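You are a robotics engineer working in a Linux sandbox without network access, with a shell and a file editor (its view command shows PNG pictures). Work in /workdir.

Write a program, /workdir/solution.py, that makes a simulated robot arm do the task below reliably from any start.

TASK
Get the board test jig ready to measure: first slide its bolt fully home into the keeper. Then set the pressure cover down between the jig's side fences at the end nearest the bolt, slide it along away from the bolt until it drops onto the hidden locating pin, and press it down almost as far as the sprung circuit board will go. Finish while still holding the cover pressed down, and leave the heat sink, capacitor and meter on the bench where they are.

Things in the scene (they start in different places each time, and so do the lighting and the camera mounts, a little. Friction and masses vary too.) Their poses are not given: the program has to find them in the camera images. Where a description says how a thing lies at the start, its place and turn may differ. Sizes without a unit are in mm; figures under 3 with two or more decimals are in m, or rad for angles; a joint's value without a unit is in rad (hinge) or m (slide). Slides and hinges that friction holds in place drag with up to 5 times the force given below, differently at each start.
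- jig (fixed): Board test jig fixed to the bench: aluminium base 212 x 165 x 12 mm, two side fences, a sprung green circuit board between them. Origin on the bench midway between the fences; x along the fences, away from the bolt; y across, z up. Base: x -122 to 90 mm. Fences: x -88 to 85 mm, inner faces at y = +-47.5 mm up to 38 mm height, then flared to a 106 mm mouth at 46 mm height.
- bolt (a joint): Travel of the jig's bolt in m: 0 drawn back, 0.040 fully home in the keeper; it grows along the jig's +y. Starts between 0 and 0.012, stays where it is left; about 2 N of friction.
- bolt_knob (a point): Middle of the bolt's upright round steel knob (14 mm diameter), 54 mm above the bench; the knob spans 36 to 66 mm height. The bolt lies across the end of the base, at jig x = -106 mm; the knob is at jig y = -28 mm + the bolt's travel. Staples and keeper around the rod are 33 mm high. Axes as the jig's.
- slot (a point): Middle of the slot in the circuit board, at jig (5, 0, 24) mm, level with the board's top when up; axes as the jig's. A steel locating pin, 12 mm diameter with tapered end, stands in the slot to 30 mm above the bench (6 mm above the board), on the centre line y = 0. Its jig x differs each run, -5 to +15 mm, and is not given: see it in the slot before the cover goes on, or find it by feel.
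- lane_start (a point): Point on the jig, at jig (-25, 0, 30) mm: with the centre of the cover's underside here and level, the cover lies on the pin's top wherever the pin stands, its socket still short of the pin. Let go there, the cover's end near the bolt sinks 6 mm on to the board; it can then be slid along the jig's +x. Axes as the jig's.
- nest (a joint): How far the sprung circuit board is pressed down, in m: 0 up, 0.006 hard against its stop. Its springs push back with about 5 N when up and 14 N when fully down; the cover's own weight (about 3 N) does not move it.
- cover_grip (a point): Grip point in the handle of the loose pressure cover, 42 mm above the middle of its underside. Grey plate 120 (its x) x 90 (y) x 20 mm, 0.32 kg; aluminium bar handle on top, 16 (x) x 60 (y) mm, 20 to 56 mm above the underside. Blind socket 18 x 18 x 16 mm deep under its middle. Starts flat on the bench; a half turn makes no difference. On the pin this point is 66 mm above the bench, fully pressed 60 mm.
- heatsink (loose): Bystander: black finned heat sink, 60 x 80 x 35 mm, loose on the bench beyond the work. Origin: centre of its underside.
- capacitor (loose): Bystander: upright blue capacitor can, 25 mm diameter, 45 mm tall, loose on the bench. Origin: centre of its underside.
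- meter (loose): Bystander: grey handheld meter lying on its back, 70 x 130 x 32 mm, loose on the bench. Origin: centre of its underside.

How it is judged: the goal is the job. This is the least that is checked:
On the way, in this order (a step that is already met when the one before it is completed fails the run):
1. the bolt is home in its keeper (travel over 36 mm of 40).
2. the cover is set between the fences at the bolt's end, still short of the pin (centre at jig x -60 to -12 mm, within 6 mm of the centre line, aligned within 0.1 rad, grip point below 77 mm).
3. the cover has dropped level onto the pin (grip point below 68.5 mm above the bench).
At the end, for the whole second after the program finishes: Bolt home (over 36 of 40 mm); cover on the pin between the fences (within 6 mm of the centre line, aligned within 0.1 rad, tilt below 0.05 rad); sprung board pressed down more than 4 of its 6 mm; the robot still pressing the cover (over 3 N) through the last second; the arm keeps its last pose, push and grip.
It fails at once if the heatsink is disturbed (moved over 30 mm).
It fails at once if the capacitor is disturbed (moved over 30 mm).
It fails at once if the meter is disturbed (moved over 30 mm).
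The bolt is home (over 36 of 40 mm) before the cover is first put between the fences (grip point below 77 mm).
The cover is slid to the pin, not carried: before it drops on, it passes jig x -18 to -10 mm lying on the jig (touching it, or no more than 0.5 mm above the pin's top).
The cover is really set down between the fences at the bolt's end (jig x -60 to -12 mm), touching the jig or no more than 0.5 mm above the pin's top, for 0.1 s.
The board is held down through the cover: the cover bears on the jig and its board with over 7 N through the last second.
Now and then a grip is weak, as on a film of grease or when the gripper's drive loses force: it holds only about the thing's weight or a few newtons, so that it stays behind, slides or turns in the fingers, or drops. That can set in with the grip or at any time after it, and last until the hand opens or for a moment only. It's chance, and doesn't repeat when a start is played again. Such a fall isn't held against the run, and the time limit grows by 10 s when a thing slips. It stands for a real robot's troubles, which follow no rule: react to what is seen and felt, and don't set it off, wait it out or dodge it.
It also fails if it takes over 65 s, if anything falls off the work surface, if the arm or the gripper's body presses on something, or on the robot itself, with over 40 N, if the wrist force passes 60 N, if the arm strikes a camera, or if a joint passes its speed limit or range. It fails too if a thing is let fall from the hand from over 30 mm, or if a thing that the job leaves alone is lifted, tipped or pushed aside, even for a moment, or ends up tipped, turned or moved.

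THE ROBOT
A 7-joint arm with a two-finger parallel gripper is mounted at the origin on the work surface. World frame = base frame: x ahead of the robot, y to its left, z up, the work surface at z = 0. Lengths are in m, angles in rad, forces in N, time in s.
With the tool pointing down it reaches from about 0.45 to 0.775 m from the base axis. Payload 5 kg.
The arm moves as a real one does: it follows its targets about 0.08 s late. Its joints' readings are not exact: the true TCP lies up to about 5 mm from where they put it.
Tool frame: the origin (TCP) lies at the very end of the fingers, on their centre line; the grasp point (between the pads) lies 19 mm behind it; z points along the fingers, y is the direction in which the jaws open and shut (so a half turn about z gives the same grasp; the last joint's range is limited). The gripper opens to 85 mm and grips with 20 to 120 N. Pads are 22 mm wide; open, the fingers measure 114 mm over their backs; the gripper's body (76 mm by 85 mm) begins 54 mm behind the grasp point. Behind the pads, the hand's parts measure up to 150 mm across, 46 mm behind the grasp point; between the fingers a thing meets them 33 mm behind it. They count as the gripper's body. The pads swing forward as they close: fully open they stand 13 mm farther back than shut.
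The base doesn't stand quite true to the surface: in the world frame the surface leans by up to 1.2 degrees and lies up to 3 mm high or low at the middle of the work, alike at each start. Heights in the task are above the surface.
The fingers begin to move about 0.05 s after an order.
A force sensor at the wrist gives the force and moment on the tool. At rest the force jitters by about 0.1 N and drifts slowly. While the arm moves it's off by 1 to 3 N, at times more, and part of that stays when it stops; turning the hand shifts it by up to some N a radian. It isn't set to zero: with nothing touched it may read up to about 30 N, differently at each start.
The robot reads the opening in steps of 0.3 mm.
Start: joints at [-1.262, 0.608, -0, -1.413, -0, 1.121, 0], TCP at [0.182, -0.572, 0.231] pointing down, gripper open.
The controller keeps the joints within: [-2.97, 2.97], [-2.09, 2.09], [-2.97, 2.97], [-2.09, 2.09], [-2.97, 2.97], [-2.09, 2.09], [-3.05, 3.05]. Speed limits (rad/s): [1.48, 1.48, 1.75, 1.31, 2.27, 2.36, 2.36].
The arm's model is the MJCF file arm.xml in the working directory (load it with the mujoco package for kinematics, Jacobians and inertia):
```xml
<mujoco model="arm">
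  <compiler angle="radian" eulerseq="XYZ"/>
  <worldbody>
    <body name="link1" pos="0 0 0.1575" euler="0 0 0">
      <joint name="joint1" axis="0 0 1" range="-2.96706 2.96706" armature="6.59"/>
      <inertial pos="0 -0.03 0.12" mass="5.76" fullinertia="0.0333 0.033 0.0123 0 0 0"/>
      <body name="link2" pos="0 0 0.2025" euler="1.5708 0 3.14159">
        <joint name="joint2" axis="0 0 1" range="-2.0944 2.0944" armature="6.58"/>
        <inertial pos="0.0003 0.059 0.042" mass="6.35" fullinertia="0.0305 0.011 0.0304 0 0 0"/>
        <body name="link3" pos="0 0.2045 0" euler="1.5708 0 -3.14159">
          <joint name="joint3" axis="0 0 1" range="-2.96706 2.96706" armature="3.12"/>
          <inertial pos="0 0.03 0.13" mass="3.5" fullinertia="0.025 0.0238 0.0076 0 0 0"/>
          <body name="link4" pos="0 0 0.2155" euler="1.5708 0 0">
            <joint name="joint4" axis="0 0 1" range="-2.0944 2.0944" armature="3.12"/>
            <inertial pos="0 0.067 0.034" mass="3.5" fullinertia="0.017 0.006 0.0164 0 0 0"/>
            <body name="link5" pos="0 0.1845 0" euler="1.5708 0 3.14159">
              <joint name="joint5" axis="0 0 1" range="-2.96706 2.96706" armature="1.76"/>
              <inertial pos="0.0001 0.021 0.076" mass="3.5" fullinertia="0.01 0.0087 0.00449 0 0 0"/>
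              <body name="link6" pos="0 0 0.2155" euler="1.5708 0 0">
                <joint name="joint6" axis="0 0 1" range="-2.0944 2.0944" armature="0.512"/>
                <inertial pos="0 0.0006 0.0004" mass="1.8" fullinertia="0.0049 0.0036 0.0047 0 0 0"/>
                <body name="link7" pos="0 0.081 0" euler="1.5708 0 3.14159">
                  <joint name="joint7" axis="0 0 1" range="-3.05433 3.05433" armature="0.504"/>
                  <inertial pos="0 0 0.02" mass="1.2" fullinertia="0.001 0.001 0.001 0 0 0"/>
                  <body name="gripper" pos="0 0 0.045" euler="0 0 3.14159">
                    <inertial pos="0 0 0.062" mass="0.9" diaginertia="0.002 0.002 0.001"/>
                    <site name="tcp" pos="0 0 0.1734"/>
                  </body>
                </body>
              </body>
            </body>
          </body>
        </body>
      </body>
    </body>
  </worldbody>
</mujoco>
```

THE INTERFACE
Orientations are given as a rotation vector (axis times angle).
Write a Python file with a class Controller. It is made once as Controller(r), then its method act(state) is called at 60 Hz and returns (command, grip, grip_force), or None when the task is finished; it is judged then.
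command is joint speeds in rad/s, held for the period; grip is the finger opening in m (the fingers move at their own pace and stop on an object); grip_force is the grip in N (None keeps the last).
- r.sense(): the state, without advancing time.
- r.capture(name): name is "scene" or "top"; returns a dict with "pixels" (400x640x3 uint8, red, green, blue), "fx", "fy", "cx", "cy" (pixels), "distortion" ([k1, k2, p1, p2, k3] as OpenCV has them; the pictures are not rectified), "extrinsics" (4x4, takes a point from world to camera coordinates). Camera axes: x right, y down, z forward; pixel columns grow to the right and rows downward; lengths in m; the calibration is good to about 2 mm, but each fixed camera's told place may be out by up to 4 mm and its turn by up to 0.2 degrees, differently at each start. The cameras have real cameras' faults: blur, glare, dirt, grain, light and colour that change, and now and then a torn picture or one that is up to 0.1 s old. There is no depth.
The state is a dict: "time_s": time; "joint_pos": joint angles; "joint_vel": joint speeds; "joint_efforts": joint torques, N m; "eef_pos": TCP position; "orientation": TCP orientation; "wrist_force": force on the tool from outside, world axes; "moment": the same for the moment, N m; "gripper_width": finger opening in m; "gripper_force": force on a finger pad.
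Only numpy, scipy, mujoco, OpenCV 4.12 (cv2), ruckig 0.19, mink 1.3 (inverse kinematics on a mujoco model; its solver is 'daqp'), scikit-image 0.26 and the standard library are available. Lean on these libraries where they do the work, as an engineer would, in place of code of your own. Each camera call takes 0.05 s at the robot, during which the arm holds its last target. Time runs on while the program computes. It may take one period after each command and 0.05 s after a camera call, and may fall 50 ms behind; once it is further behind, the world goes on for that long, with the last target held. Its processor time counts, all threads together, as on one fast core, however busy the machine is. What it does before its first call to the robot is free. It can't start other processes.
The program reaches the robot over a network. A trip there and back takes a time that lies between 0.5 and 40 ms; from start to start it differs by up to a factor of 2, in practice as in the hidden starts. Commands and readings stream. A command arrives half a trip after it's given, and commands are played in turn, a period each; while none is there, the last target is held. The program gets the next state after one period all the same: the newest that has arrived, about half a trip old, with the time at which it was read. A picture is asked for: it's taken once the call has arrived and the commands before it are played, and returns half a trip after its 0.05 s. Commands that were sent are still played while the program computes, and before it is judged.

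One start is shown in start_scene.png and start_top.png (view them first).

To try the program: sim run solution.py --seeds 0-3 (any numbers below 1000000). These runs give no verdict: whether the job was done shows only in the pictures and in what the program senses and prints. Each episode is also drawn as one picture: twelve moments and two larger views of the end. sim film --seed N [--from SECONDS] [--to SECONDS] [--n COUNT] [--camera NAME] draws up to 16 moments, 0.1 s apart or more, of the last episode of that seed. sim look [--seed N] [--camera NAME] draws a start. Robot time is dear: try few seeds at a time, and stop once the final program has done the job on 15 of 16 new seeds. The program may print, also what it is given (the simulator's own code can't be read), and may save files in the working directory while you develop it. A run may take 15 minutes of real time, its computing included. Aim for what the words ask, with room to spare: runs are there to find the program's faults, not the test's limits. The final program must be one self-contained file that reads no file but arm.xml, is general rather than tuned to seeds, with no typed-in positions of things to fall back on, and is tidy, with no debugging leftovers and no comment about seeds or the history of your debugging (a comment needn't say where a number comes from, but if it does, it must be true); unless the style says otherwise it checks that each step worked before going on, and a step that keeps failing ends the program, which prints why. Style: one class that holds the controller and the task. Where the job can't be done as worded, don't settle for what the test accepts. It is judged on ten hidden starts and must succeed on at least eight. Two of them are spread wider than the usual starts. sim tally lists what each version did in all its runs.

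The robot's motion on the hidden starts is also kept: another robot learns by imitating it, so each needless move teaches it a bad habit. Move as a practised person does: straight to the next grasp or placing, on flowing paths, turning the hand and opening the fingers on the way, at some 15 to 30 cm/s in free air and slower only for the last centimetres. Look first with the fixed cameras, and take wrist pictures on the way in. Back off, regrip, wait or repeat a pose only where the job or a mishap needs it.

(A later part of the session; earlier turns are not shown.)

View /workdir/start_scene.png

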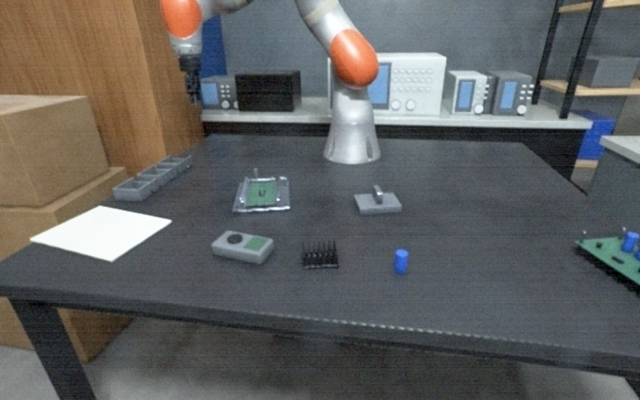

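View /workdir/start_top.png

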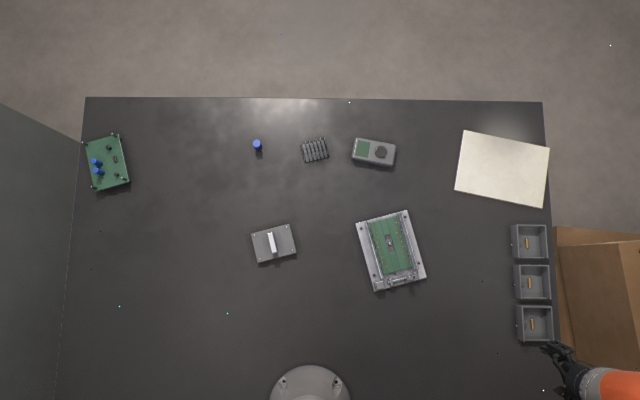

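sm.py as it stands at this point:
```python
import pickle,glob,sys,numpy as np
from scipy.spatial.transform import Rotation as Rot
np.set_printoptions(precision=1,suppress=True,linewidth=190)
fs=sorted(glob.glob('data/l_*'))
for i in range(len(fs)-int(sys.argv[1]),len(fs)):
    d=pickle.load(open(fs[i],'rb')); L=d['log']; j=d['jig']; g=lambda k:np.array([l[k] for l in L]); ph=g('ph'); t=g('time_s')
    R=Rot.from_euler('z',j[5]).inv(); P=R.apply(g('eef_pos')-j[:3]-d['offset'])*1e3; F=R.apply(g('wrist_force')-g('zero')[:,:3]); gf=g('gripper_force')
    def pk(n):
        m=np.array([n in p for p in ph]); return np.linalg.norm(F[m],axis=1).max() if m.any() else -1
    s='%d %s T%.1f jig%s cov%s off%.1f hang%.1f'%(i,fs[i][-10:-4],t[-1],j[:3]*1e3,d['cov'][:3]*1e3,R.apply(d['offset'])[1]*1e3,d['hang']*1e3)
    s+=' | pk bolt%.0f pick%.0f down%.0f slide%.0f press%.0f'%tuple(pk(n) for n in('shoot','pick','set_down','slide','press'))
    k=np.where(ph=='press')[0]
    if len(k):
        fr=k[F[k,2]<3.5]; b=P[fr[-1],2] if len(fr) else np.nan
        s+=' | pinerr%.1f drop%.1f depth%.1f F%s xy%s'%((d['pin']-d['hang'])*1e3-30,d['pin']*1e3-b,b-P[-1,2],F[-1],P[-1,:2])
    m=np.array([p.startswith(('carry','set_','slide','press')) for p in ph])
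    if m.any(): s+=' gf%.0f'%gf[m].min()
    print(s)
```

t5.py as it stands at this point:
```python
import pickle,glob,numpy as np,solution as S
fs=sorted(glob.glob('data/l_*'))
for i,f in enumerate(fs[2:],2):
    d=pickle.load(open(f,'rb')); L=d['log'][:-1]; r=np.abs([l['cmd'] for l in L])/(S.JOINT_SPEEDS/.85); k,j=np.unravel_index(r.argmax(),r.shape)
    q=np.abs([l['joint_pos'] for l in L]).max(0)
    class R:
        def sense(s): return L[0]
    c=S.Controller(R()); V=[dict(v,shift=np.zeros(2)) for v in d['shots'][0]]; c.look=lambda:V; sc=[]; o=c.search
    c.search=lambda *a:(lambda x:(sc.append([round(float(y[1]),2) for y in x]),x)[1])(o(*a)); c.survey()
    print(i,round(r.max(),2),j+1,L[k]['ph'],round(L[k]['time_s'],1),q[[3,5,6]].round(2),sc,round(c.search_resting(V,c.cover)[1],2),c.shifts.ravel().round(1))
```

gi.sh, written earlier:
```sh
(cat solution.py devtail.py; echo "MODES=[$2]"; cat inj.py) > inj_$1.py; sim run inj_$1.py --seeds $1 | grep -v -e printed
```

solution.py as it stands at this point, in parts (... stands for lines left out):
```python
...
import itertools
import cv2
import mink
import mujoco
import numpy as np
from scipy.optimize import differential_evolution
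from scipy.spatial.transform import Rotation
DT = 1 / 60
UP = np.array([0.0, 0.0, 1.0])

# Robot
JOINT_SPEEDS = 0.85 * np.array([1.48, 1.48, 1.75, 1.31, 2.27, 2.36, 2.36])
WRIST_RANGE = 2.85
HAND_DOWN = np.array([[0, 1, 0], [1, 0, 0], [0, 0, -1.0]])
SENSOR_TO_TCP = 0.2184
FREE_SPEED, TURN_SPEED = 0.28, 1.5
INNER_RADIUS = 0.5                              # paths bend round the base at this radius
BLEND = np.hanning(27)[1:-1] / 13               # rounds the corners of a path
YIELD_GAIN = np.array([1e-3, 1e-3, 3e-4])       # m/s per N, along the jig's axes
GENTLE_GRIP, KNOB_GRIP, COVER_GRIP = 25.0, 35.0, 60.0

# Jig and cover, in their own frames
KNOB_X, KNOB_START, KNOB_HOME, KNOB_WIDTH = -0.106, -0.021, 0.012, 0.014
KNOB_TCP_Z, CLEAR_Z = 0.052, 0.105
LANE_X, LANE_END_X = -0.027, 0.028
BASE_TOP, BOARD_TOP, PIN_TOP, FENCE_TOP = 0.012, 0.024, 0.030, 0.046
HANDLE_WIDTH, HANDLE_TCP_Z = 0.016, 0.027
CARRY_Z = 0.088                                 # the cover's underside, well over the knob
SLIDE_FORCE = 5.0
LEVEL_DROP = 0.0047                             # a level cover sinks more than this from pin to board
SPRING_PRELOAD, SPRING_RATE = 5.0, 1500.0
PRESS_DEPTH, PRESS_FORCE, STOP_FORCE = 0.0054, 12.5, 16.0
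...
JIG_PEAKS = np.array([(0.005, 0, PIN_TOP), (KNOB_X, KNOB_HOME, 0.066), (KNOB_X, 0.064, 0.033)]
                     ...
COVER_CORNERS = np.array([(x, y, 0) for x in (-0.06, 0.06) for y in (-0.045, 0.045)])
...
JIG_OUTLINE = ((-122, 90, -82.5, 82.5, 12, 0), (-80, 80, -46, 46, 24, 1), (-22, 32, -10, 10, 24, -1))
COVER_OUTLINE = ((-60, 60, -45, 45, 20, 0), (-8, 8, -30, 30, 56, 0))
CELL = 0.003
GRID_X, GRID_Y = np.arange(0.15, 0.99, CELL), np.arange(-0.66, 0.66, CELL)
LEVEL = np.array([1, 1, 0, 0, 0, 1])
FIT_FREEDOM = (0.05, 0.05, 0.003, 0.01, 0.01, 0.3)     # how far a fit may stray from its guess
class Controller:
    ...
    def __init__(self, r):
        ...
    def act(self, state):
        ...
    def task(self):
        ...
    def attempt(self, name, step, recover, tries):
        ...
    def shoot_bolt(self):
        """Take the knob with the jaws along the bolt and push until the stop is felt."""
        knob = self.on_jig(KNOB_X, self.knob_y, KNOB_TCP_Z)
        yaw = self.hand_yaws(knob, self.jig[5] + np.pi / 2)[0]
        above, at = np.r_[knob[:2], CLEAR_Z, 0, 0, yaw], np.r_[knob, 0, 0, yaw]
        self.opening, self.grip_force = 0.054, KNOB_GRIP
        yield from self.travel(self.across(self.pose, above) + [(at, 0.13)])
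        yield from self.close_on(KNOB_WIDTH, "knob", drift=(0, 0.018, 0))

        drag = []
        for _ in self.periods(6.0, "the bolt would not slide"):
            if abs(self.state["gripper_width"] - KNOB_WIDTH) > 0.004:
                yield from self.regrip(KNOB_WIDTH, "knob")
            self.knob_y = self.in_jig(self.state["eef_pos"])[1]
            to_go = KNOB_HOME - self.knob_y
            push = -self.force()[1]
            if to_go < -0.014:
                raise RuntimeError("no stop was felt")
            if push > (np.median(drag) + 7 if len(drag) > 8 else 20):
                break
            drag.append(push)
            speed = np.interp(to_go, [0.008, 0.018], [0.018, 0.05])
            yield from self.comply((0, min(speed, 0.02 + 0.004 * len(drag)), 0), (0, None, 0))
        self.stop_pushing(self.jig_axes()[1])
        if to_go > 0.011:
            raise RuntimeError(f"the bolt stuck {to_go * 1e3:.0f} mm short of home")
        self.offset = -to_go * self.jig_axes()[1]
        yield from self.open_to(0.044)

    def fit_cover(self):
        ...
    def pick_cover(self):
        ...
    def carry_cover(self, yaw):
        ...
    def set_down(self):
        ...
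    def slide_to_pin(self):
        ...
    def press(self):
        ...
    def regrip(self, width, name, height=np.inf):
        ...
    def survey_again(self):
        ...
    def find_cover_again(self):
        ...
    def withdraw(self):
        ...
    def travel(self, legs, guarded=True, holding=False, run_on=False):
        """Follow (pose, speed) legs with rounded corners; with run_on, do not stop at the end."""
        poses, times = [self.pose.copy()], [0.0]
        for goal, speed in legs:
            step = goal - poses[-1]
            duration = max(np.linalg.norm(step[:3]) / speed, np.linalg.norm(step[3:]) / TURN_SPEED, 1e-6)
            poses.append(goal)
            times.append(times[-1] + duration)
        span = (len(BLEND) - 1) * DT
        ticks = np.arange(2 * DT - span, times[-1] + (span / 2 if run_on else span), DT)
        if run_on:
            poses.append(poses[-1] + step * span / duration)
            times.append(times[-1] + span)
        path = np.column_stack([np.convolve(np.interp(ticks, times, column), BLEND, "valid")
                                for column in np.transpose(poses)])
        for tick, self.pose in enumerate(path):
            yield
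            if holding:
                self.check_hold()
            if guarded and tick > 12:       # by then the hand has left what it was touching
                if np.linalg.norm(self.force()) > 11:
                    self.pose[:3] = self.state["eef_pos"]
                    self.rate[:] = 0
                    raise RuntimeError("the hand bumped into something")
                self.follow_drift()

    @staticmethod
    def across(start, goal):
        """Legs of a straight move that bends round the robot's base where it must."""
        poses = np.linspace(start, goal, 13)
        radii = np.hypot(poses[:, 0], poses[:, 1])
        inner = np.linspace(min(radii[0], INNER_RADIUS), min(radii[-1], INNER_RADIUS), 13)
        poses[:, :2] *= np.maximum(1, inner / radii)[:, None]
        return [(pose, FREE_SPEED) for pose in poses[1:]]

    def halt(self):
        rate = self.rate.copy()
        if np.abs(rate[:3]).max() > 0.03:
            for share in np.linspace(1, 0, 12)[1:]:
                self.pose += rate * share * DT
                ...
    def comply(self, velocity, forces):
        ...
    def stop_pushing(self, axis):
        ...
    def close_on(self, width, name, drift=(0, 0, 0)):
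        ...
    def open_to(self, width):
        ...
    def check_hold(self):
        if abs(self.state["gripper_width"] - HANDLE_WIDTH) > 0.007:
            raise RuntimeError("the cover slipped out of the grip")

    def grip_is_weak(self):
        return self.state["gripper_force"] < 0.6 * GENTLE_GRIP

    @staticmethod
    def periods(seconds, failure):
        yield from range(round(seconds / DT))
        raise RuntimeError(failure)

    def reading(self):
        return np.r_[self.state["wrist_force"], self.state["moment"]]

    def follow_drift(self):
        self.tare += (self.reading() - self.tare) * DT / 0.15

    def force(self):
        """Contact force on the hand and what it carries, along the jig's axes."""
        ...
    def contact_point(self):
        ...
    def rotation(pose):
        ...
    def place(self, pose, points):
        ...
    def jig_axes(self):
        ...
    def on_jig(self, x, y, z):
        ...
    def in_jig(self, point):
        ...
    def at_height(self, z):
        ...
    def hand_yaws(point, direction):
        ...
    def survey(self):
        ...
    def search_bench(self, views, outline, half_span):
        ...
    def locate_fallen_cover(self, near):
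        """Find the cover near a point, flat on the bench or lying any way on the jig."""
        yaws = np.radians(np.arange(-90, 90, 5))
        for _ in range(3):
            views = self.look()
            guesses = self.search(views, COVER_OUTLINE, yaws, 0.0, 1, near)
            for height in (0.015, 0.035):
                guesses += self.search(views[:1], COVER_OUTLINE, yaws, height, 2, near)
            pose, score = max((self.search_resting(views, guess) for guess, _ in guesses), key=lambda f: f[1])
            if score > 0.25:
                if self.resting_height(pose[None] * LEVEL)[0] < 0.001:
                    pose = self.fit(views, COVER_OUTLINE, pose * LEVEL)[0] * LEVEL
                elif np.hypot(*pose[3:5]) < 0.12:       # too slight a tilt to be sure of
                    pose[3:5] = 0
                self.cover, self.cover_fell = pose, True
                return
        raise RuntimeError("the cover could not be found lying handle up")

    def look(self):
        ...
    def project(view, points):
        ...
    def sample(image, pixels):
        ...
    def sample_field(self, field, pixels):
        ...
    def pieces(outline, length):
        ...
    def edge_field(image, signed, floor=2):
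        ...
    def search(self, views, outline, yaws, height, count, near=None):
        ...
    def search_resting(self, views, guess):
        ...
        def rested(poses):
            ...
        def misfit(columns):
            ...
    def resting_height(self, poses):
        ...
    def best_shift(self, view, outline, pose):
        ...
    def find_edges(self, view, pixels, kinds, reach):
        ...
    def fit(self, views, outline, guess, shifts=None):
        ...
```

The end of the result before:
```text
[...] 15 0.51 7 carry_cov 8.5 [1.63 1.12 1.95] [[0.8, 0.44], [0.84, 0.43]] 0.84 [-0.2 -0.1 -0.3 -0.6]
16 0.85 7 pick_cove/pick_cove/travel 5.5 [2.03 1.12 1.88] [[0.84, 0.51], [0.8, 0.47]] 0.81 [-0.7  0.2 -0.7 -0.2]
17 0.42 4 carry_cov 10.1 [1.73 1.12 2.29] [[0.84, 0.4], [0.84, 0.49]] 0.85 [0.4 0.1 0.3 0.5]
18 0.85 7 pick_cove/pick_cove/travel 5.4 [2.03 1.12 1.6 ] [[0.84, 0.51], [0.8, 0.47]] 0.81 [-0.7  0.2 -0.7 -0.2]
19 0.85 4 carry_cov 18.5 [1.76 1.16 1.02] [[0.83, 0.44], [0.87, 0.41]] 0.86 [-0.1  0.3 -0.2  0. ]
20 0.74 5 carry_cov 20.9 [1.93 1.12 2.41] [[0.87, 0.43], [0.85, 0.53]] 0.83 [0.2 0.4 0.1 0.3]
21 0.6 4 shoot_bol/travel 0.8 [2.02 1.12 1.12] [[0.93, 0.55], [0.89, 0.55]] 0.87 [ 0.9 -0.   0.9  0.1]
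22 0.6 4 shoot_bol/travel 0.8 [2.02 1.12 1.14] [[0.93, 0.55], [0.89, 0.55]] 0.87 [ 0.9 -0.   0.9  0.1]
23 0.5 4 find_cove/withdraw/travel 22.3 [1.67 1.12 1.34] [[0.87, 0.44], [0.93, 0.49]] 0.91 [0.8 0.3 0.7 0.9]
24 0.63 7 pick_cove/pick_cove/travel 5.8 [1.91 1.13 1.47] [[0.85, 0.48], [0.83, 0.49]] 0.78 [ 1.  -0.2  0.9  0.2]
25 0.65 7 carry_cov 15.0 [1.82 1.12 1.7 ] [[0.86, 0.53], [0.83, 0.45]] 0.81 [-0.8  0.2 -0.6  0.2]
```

```bash
cd /workdir; cp edh.py ed.py; cat >> ed.py <<'E'
rep("if score > 0.25:","if score > 0.4:")
rep('''        above, at = np.r_[knob[:2], CLEAR_Z, 0, 0, yaw], np.r_[knob, 0, 0, yaw]
''','''        # For a knob too near the base, the hand leans about the jaws' axis to put the wrist farther out.
        along, across, _ = self.jig_axes()[:, :2]
        radius = np.hypot(*knob[:2])
        lean = (NEAREST_UPRIGHT - radius) / (WRIST_TO_TCP * (along @ knob[:2]) / radius)
        tilt = np.clip(lean, -0.35, 0.35) * across if radius < NEAREST_UPRIGHT else (0, 0)
        above, at = np.r_[knob[:2], CLEAR_Z, tilt, yaw], np.r_[knob, tilt, yaw]
''')
between("SENSOR_TO_TCP =","INNER_RADIUS",'''SHOULDER_Z, ARM_LENGTH, WRIST_TO_TCP, SENSOR_TO_TCP = 0.36, 0.82, 0.2994, 0.2184
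NEAREST_UPRIGHT = 0.44                          # least radius for an upright hand
FREE_SPEED, TURN_SPEED, ELBOW_SPEED = 0.28, 1.6, 0.9
''')
rep('''            duration = max(np.linalg.norm(step[:3]) / speed, np.linalg.norm(step[3:]) / TURN_SPEED, 1e-6)
''','''            elbow, wrist = np.abs(self.elbow_and_wrist(goal) - self.elbow_and_wrist(poses[-1]))
            duration = max(np.linalg.norm(step[:3]) / speed, elbow / ELBOW_SPEED,
                           np.hypot(wrist, np.linalg.norm(step[3:5])) / TURN_SPEED, 1e-6)
''')
rep('''    @staticmethod
    def hand_yaws''','''    @staticmethod
    def elbow_and_wrist(pose):
        """Roughly the elbow's bend and the wrist's turn at a pose."""
        reach = np.linalg.norm(pose[:3] + (WRIST_TO_TCP - SHOULDER_Z) * UP)
        return np.array([2 * np.arccos(min(reach / ARM_LENGTH, 1)), pose[5] - np.arctan2(pose[1], pose[0])])

    @staticmethod
    def hand_yaws''')
open('solution.py','w').write(s)
E
python ed.py; (sh gi.sh 24 "('none',0)]; NEAREST_UPRIGHT=0.48; [0" > o1 & sh gi.sh 41 "('drop',(0.05,0.9))" >o2 &  sh gi.sh 36 "('drop',(0.07,0.004))" >o3 ; wait); cat o1 o2 o3;  python sm.py 3; python t5.py | tail -3; cat solution.py | sed -n 1,330p
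```

```text
seed 24: ran (15.98 s, 0.17 s of it while the program computed)
  peaks (forces smoothed over 0.04 s; joint_speed as a share of its limit): {'wrist_N': 13.86, 'joint_speed': 0.61}
    MODE ('none', 0)
    cover [ 0.5543  0.2634 -0.      0.      0.      0.36  ] in jig [0.0253 0.333  0.    ]
    Done: bolt home, cover on the pin and held pressed down.
    data/l_1799214385724972042.pkl
seed 24 drawn, picture: /workdir/pics/film_42_24.png
1 run
seed 41: ran (23.7 s, 1.45 s of it while the program computed)
  peaks (forces smoothed over 0.04 s; joint_speed as a share of its limit): {'wrist_N': 12.89, 'joint_speed': 0.63}
    MODE ('drop', (0.05, 0.9))
    cover [ 0.5103 -0.0913  0.     -0.      0.      1.1449] in jig [-0.1571 -0.2253  0.    ]
    8.4 s, cover: the cover slipped out of the grip
    cover [ 0.5059 -0.0906  0.     -0.      0.      1.1407] in jig [-0.1613 -0.2235  0.    ]
    Done: bolt home, cover on the pin and held pressed down.
    data/l_1799214390136208199.pkl
seed 41 drawn, picture: /workdir/pics/film_43_41.png
1 run
seed 36: ran (24.82 s, 1.48 s of it while the program computed)
  peaks (forces smoothed over 0.04 s; joint_speed as a share of its limit): {'wrist_N': 23.95, 'joint_speed': 0.58}
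    MODE ('drop', (0.07, 0.004))
    cover [ 0.484  -0.1739 -0.     -0.      0.     -0.9873] in jig [ 0.0032 -0.3658  0.    ]
    10.9 s, cover: the cover slipped out of the grip
    cover [ 0.4781  0.1904  0.0259  0.      0.     -0.0616] in jig [-0.0275 -0.0028  0.0259]
    22.1 s: the grip on the handle is weak or askew, taking it afresh
    Done: bolt home, cover on the pin and held pressed down.
    data/l_1799214385474020897.pkl
seed 36 drawn, picture: /workdir/pics/film_41_36.png
1 run
26 020897 T23.5 jig[505.5 188.   -0. ] cov[478.1 190.4  25.9] off3.3 hang27.4 | pk bolt22 pick19 down21 slide7 press14 | pinerr-2.7 drop4.0 depth7.3 F[ 0.3 -0.6 13.4] xy[-1.1  0. ] gf0
27 972042 T14.7 jig[529.9 -67.8  -0. ] cov[554.3 263.4  -0. ] off-1.9 hang27.1 | pk bolt19 pick10 down16 slide6 press13 | pinerr1.4 drop5.7 depth5.6 F[-0.8  0.5 12.7] xy[14.8  0.1] gf25
28 208199 T22.4 jig[612.4 163.8  -0. ] cov[505.9 -90.6   0. ] off-0.2 hang27.2 | pk bolt17 pick17 down16 slide6 press13 | pinerr-1.7 drop5.8 depth5.5 F[-0.7 -0.4 12.8] xy[9.6 4.7] gf0
26 0.59 4 shoot_bol/travel 0.8 [2.01 1.12 1.14] [[0.93, 0.55], [0.89, 0.55]] 0.87 [ 0.9 -0.   0.9  0.1]
27 0.61 7 pick_cove/pick_cove/travel 5.4 [1.91 1.12 1.65] [[0.88, 0.56], [0.84, 0.5]] 0.79 [-0.7  0.4 -0.6  0.7]
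28 0.63 7 carry_cov 15.7 [1.82 1.12 1.61] [[0.89, 0.47], [0.88, 0.54]] 0.85 [-0.4  0.6 -0.4  0.3]
"""Board test jig: shoot the bolt, lay the cover in the lane, slide it onto the pin, press.

The two fixed cameras locate the jig and the cover; every contact is then made by feel.
A pose is (x, y, z, tilt about world x, tilt about world y, yaw).  The hand's yaw is the
direction in which its jaws open, and with no tilt it points straight down.
"""
import itertools

import cv2
import mink
import mujoco
import numpy as np
from scipy.optimize import differential_evolution
from scipy.spatial.transform import Rotation

DT = 1 / 60
UP = np.array([0.0, 0.0, 1.0])

# Robot
JOINT_SPEEDS = 0.85 * np.array([1.48, 1.48, 1.75, 1.31, 2.27, 2.36, 2.36])
WRIST_RANGE = 2.85
HAND_DOWN = np.array([[0, 1, 0], [1, 0, 0], [0, 0, -1.0]])
SHOULDER_Z, ARM_LENGTH, WRIST_TO_TCP, SENSOR_TO_TCP = 0.36, 0.82, 0.2994, 0.2184
NEAREST_UPRIGHT = 0.44                          # least radius for an upright hand
FREE_SPEED, TURN_SPEED, ELBOW_SPEED = 0.28, 1.6, 0.9
INNER_RADIUS = 0.5                              # paths bend round the base at this radius
BLEND = np.hanning(27)[1:-1] / 13               # rounds the corners of a path
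YIELD_GAIN = np.array([1e-3, 1e-3, 3e-4])       # m/s per N, along the jig's axes
GENTLE_GRIP, KNOB_GRIP, COVER_GRIP = 25.0, 35.0, 60.0

# Jig and cover, in their own frames
KNOB_X, KNOB_START, KNOB_HOME, KNOB_WIDTH = -0.106, -0.021, 0.012, 0.014
KNOB_TCP_Z, CLEAR_Z = 0.052, 0.105
LANE_X, LANE_END_X = -0.027, 0.028
BASE_TOP, BOARD_TOP, PIN_TOP, FENCE_TOP = 0.012, 0.024, 0.030, 0.046
HANDLE_WIDTH, HANDLE_TCP_Z = 0.016, 0.027
CARRY_Z = 0.088                                 # the cover's underside, well over the knob
SLIDE_FORCE = 5.0
LEVEL_DROP = 0.0047                             # a level cover sinks more than this from pin to board
SPRING_PRELOAD, SPRING_RATE = 5.0, 1500.0
PRESS_DEPTH, PRESS_FORCE, STOP_FORCE = 0.0054, 12.5, 16.0

# What a fallen cover can rest on: the jig's pin, knob, keeper and edges, or its own corners.
JIG_PEAKS = np.array([(0.005, 0, PIN_TOP), (KNOB_X, KNOB_HOME, 0.066), (KNOB_X, 0.064, 0.033)]
                     + [(x, y, FENCE_TOP) for x in np.linspace(-0.088, 0.085, 30) for y in (-0.054, 0.054)]
                     + [(x, y, BOARD_TOP) for x in (-0.08, 0.08) for y in (-0.04, 0, 0.04)]
                     + [(x, y, BASE_TOP) for x in (-0.122, 0.09) for y in (-0.082, 0.082)])
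COVER_CORNERS = np.array([(x, y, 0) for x in (-0.06, 0.06) for y in (-0.045, 0.045)])

# Outlines: x range, y range and height in mm, then 0 for an edge in brightness,
# +1 for green inside and -1 for green outside.
JIG_OUTLINE = ((-122, 90, -82.5, 82.5, 12, 0), (-80, 80, -46, 46, 24, 1), (-22, 32, -10, 10, 24, -1))
COVER_OUTLINE = ((-60, 60, -45, 45, 20, 0), (-8, 8, -30, 30, 56, 0))
CELL = 0.003
GRID_X, GRID_Y = np.arange(0.15, 0.99, CELL), np.arange(-0.66, 0.66, CELL)
LEVEL = np.array([1, 1, 0, 0, 0, 1])
FIT_FREEDOM = (0.05, 0.05, 0.003, 0.01, 0.01, 0.3)     # how far a fit may stray from its guess


class Controller:
    """Each step of the task is a generator that yields once per control period.

    A step that finds something amiss raises RuntimeError with the reason.
    """

    def __init__(self, r):
        cv2.setNumThreads(1)
        model = mujoco.MjModel.from_xml_path("arm.xml")
        self.arm = mink.Configuration(model)
        self.hand_task = mink.FrameTask("tcp", "site", position_cost=1.0, orientation_cost=0.5)
        self.elbow_task = mink.PostureTask(model, cost=[0, 0, 0.01, 0, 0, 0, 0])
        self.elbow_task.set_target(np.zeros(7))
        speeds = {f"joint{i + 1}": v for i, v in enumerate(JOINT_SPEEDS)}
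        self.limits = [mink.ConfigurationLimit(model, min_distance_from_limits=0.02),
                       mink.VelocityLimit(model, speeds)]

        self.r = r
        self.state = r.sense()
        self.arm.update(self.state["joint_pos"])
        tcp = self.state["eef_pos"]
        jaws = Rotation.from_rotvec(self.state["orientation"]).apply([0, 1, 0])
        self.pose = np.r_[tcp, 0, 0, self.hand_yaws(tcp, np.arctan2(jaws[1], jaws[0]))[0]]
        self.last_pose = self.pose.copy()
        self.rate = np.zeros(6)
        self.opening, self.grip_force = self.state["gripper_width"], KNOB_GRIP
        self.tare = self.reading()
        self.jig = self.cover = None
        self.cover_fell = False
        self.shifts = np.zeros((2, 2))  # pixels by which each camera is out
        self.knob_y = KNOB_START        # where along the bolt the knob is taken to be
        self.hang = 0.0                 # height of the TCP over the underside of the held cover
        self.pin_level = 0.0            # height of the TCP with the cover on the pin's top
        self.offset = np.zeros(3)       # where the arm feels things minus where the cameras see them
        self.steps = self.task()

    def act(self, state):
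        self.state = state
        try:
            next(self.steps)
        except StopIteration:
            return None
        except RuntimeError as reason:
            print(f"Giving up: {reason}")
            return None
        self.rate = (self.pose - self.last_pose) / DT
        self.last_pose = self.pose.copy()
        turn = mink.SO3.from_matrix(self.rotation(self.pose).as_matrix() @ HAND_DOWN)
        self.hand_task.set_target(mink.SE3.from_rotation_and_translation(turn, self.pose[:3]))
        speeds = mink.solve_ik(self.arm, [self.hand_task, self.elbow_task], DT, "daqp",
                               damping=1e-6, limits=self.limits)
        self.arm.integrate_inplace(speeds, DT)
        return speeds, self.opening, self.grip_force

    # ------------------------------------------------------------------ the task

    def task(self):
        self.survey()
        yield from self.attempt("bolt", self.shoot_bolt, self.survey_again, tries=3)
        yield from self.attempt("cover", self.fit_cover, self.find_cover_again, tries=4)
        print("Done: bolt home, cover on the pin and held pressed down.")

    def attempt(self, name, step, recover, tries):
        for left in reversed(range(tries)):
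            try:
                return (yield from step())
            except RuntimeError as reason:
                print(f"{self.state['time_s']:.1f} s, {name}: {reason}")
            yield from self.halt()
            if left:
                yield from recover()
        raise RuntimeError(f"the {name} step failed {tries} times")

    def shoot_bolt(self):
        """Take the knob with the jaws along the bolt and push until the stop is felt."""
        knob = self.on_jig(KNOB_X, self.knob_y, KNOB_TCP_Z)
        yaw = self.hand_yaws(knob, self.jig[5] + np.pi / 2)[0]
        # For a knob too near the base, the hand leans about the jaws' axis to put the wrist farther out.
        along, across, _ = self.jig_axes()[:, :2]
        radius = np.hypot(*knob[:2])
        lean = (NEAREST_UPRIGHT - radius) / (WRIST_TO_TCP * (along @ knob[:2]) / radius)
        tilt = np.clip(lean, -0.35, 0.35) * across if radius < NEAREST_UPRIGHT else (0, 0)
        above, at = np.r_[knob[:2], CLEAR_Z, tilt, yaw], np.r_[knob, tilt, yaw]
        self.opening, self.grip_force = 0.054, KNOB_GRIP
        yield from self.travel(self.across(self.pose, above) + [(at, 0.13)])
        yield from self.close_on(KNOB_WIDTH, "knob", drift=(0, 0.018, 0))

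        drag = []
        for _ in self.periods(6.0, "the bolt would not slide"):
            if abs(self.state["gripper_width"] - KNOB_WIDTH) > 0.004:
                yield from self.regrip(KNOB_WIDTH, "knob")
            self.knob_y = self.in_jig(self.state["eef_pos"])[1]
            to_go = KNOB_HOME - self.knob_y
            push = -self.force()[1]
            if to_go < -0.014:
                raise RuntimeError("no stop was felt")
            if push > (np.median(drag) + 7 if len(drag) > 8 else 20):
                break
            drag.append(push)
            speed = np.interp(to_go, [0.008, 0.018], [0.018, 0.05])
            yield from self.comply((0, min(speed, 0.02 + 0.004 * len(drag)), 0), (0, None, 0))
        self.stop_pushing(self.jig_axes()[1])
        if to_go > 0.011:
            raise RuntimeError(f"the bolt stuck {to_go * 1e3:.0f} mm short of home")
        self.offset = -to_go * self.jig_axes()[1]
        yield from self.open_to(0.044)

    def fit_cover(self):
        lane_yaw = yield from self.pick_cover()
        yield from self.carry_cover(lane_yaw)
        yield from self.set_down()
        yield from self.slide_to_pin()
        yield from self.press()

    def pick_cover(self):
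        """Grip the handle; return the hand's yaw for the lane that makes the least turning."""
        grasp = self.place(self.cover, np.array([0, 0, HANDLE_TCP_Z])) + self.offset
        normal = self.rotation(self.cover).apply(UP)
        choices = itertools.product(self.hand_yaws(grasp, self.cover[5]),
                                    self.hand_yaws(self.jig, self.jig[5]))
        yaw, lane_yaw = min(choices, key=lambda c: abs(c[0] - self.pose[5]) + 1.1 * abs(c[1] - c[0]))
        margin = 0.012 if self.cover_fell else 0.0
        above, near, at = (np.r_[grasp + h * normal, self.cover[3:5], yaw]
                           for h in (0.072, margin + 0.005, margin))
        self.opening, self.grip_force = 0.044, COVER_GRIP
        start = self.at_height(max(self.pose[2], CLEAR_Z))
        yield from self.travel([(start, 0.2)] + self.across(start, above) + [(near, 0.17), (at, 0.035)])
        while normal @ (self.pose[:3] - grasp) > 0.0003:    # a fallen cover's height is less sure
            self.pose[:3] -= 0.014 * DT * normal
            yield
            if self.force()[2] > 4:
                self.stop_pushing(normal)
                yield from self.travel([(self.pose + np.r_[0.005 * normal, 0, 0, 0], 0.05)], guarded=False)
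                break
        yield from self.close_on(HANDLE_WIDTH, "handle")
        if self.grip_is_weak():
            yield from self.regrip(HANDLE_WIDTH, "handle")
        self.hang = self.state["eef_pos"][2] - self.cover[2]
        return lane_yaw

    def carry_cover(self, yaw):
        lifted = self.at_height(max(CARRY_Z + self.hang, self.pose[2] + 0.06))
        above, near, mouth, entry = (np.r_[self.on_jig(LANE_X, 0, z + self.hang), 0, 0, yaw]
                                     for z in (CARRY_Z, *(FENCE_TOP + np.array([0.026, 0.009, 0.006]))))
        legs = [(lifted, 0.2)] + self.across(lifted, above) + [(near, 0.11), (mouth, 0.06), (entry, 0.02)]
        yield from self.travel(legs, holding=True, run_on=True)

    def set_down(self):
        """Lower the cover onto the pin's top, stepping aside from whatever else it meets."""
        touched, on_pin, on_edge, aside, aside_for = 0, 0, 0, (0, 0), 0
        for _ in self.periods(6.0, "the cover would not go between the fences"):
            self.check_hold()
            height = self.state["eef_pos"][2] - self.hang - PIN_TOP
            if height < -0.014:
                raise RuntimeError("the cover met nothing in the lane")
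            force = self.force()
            touched = touched + 1 if force[2] > (0.8 if touched else 2.5) else 0
            if touched == 1:
                self.stop_pushing(UP)
            if force[2] > 2.0:
                x, y = self.contact_point()
                if abs(y) > 0.022 or x < -0.03:
                    on_staple = x < -0.03 and abs(y) < 0.036
                    aside = (0.012, 0) if on_staple else (0, -0.012 * np.sign(y))
                    on_pin, aside_for = 0, 7
                elif abs(force[1]) < 0.5 * force[2]:
                    on_pin, aside_for = on_pin + 1, 0
            if on_pin >= 11:
                return
            on_edge += touched > 0 and not on_pin
            if on_edge == 60:               # stepping aside doesn't help, so it hangs askew
                yield from self.regrip(HANDLE_WIDTH, "handle", PIN_TOP + self.hang)
                on_edge, aside_for = 61, 0
            sideways = aside if aside_for > 0 else (0, 0)
            aside_for -= 1
            if touched:                     # the arm's lag runs out before the force is steered
                yield from self.comply((*sideways, 0), (None, 0, SLIDE_FORCE if touched > 5 else None))
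            else:
                on_pin = 0
                if np.linalg.norm(force) < 1.2:
                    self.follow_drift()
                speed = np.interp(height, [0.004, 0.008], [0.01, 0.02])
                yield from self.comply((*sideways, -speed), (None, 0, None))

    def slide_to_pin(self):
        """Slide with a light downward push until the pin's top gives way to the socket."""
        levels, unloaded, on_edge, regripped = [], 0, 0, False
        for _ in self.periods(5.0, "the cover would not slide"):
            if not regripped and (on_edge >= 5 or self.grip_is_weak()):
                yield from self.regrip(HANDLE_WIDTH, "handle", PIN_TOP + self.hang)
                levels, regripped = [], True
            self.check_hold()
            force = self.force()
            x, _, z = self.in_jig(self.state["eef_pos"])
            if x > LANE_END_X:
                raise RuntimeError("the cover slid past the pin")
            levels.append(z)
            on_edge = on_edge + 1 if force[2] > 3 and abs(self.contact_point()[1]) > 0.03 else 0
            unloaded = unloaded + 1 if force[2] < 1.5 and len(levels) > (30 if regripped else 10) else 0
            against_pin = -force[0] > 4 + force[2] and len(levels) > 10
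            if unloaded >= 2 or against_pin:
                break
            yield from self.comply((min(0.022, 0.003 * len(levels)), 0, 0), (None, 0, SLIDE_FORCE))
        self.pin_level = np.median(levels[-20:])
        if against_pin:
            self.stop_pushing(self.jig_axes()[0])
        else:                               # on to the middle of the socket while starting down
            for share in np.linspace(0.8, 0.2, 7):
                yield from self.comply((0.022 * share, 0, -0.011 * (1 - share)), (0, 0, None))

    def press(self):
        """Lower the cover over the pin and press the board to just short of its stop."""
        board_level, regripped = self.pin_level, False
        for _ in self.periods(9.0, "the board would not go down"):
            self.check_hold()
            load = self.force()[2]
            z = self.state["eef_pos"][2]
            if load < 3.5:
                board_level = z
            askew = load > 6.5 and self.pin_level - board_level < LEVEL_DROP
            if not regripped and (askew or self.grip_is_weak()):
                yield from self.regrip(HANDLE_WIDTH, "handle", BOARD_TOP + self.hang)
                sunk = max(0, self.force()[2] - SPRING_PRELOAD) / SPRING_RATE
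                board_level, regripped = self.state["eef_pos"][2] + sunk, True
                continue
            if load > STOP_FORCE:
                self.pose[2] = z + 0.0004
                break
            if board_level - self.pose[2] > PRESS_DEPTH and load > PRESS_FORCE:
                break
            yield from self.comply((0, 0, -np.interp(load, [7, 11], [0.011, 0.004])), (0, 0, None))

        steady = 0
        for _ in self.periods(4.0, "the push on the cover would not hold steady"):
            self.check_hold()
            load = self.force()[2]
            steady = steady + 1 if load > PRESS_FORCE - 0.5 else 0
            if steady >= 15:
                break
            yield from self.comply((0, 0, -np.clip(0.002 * (PRESS_FORCE - load), 0, 0.005)), (0, 0, None))
        if board_level - self.state["eef_pos"][2] < 0.004:
            raise RuntimeError("the cover rests on something hard, not on the sprung board")

    # ------------------------------------------------------------------ after a mishap

    def regrip(self, width, name, height=np.inf):
        """Let a supported thing settle and take it afresh, first coming down to a given height."""
        print(f"{self.state['time_s']:.1f} s: the grip on the {name} is weak or askew, taking it afresh")
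        yield from self.open_to(0.036)
        if height < self.pose[2] - 0.004:
            yield from self.travel([(self.at_height(height + 0.001), 0.05)], guarded=False)
        yield from self.close_on(width, name)

    def survey_again(self):
        yield from self.withdraw()
        self.survey()

    def find_cover_again(self):
        if self.opening == 0 and self.state["gripper_width"] > HANDLE_WIDTH / 2:
            while self.force()[2] < 2.5 and self.pose[2] > 0.015:       # put it down first
                yield from self.comply((0, 0, -0.018), (0, 0, None))
            self.stop_pushing(UP)
        lost_at = self.pose[:2].copy()
        yield from self.withdraw()
        self.locate_fallen_cover(lost_at)

    def withdraw(self):
        """Let go and swing outwards, far enough for the top camera to see where the hand was."""
        yield from self.open_to(0.044)
        bearing = np.arctan2(self.pose[1], self.pose[0])
        bearing += np.copysign(0.55, bearing)
```

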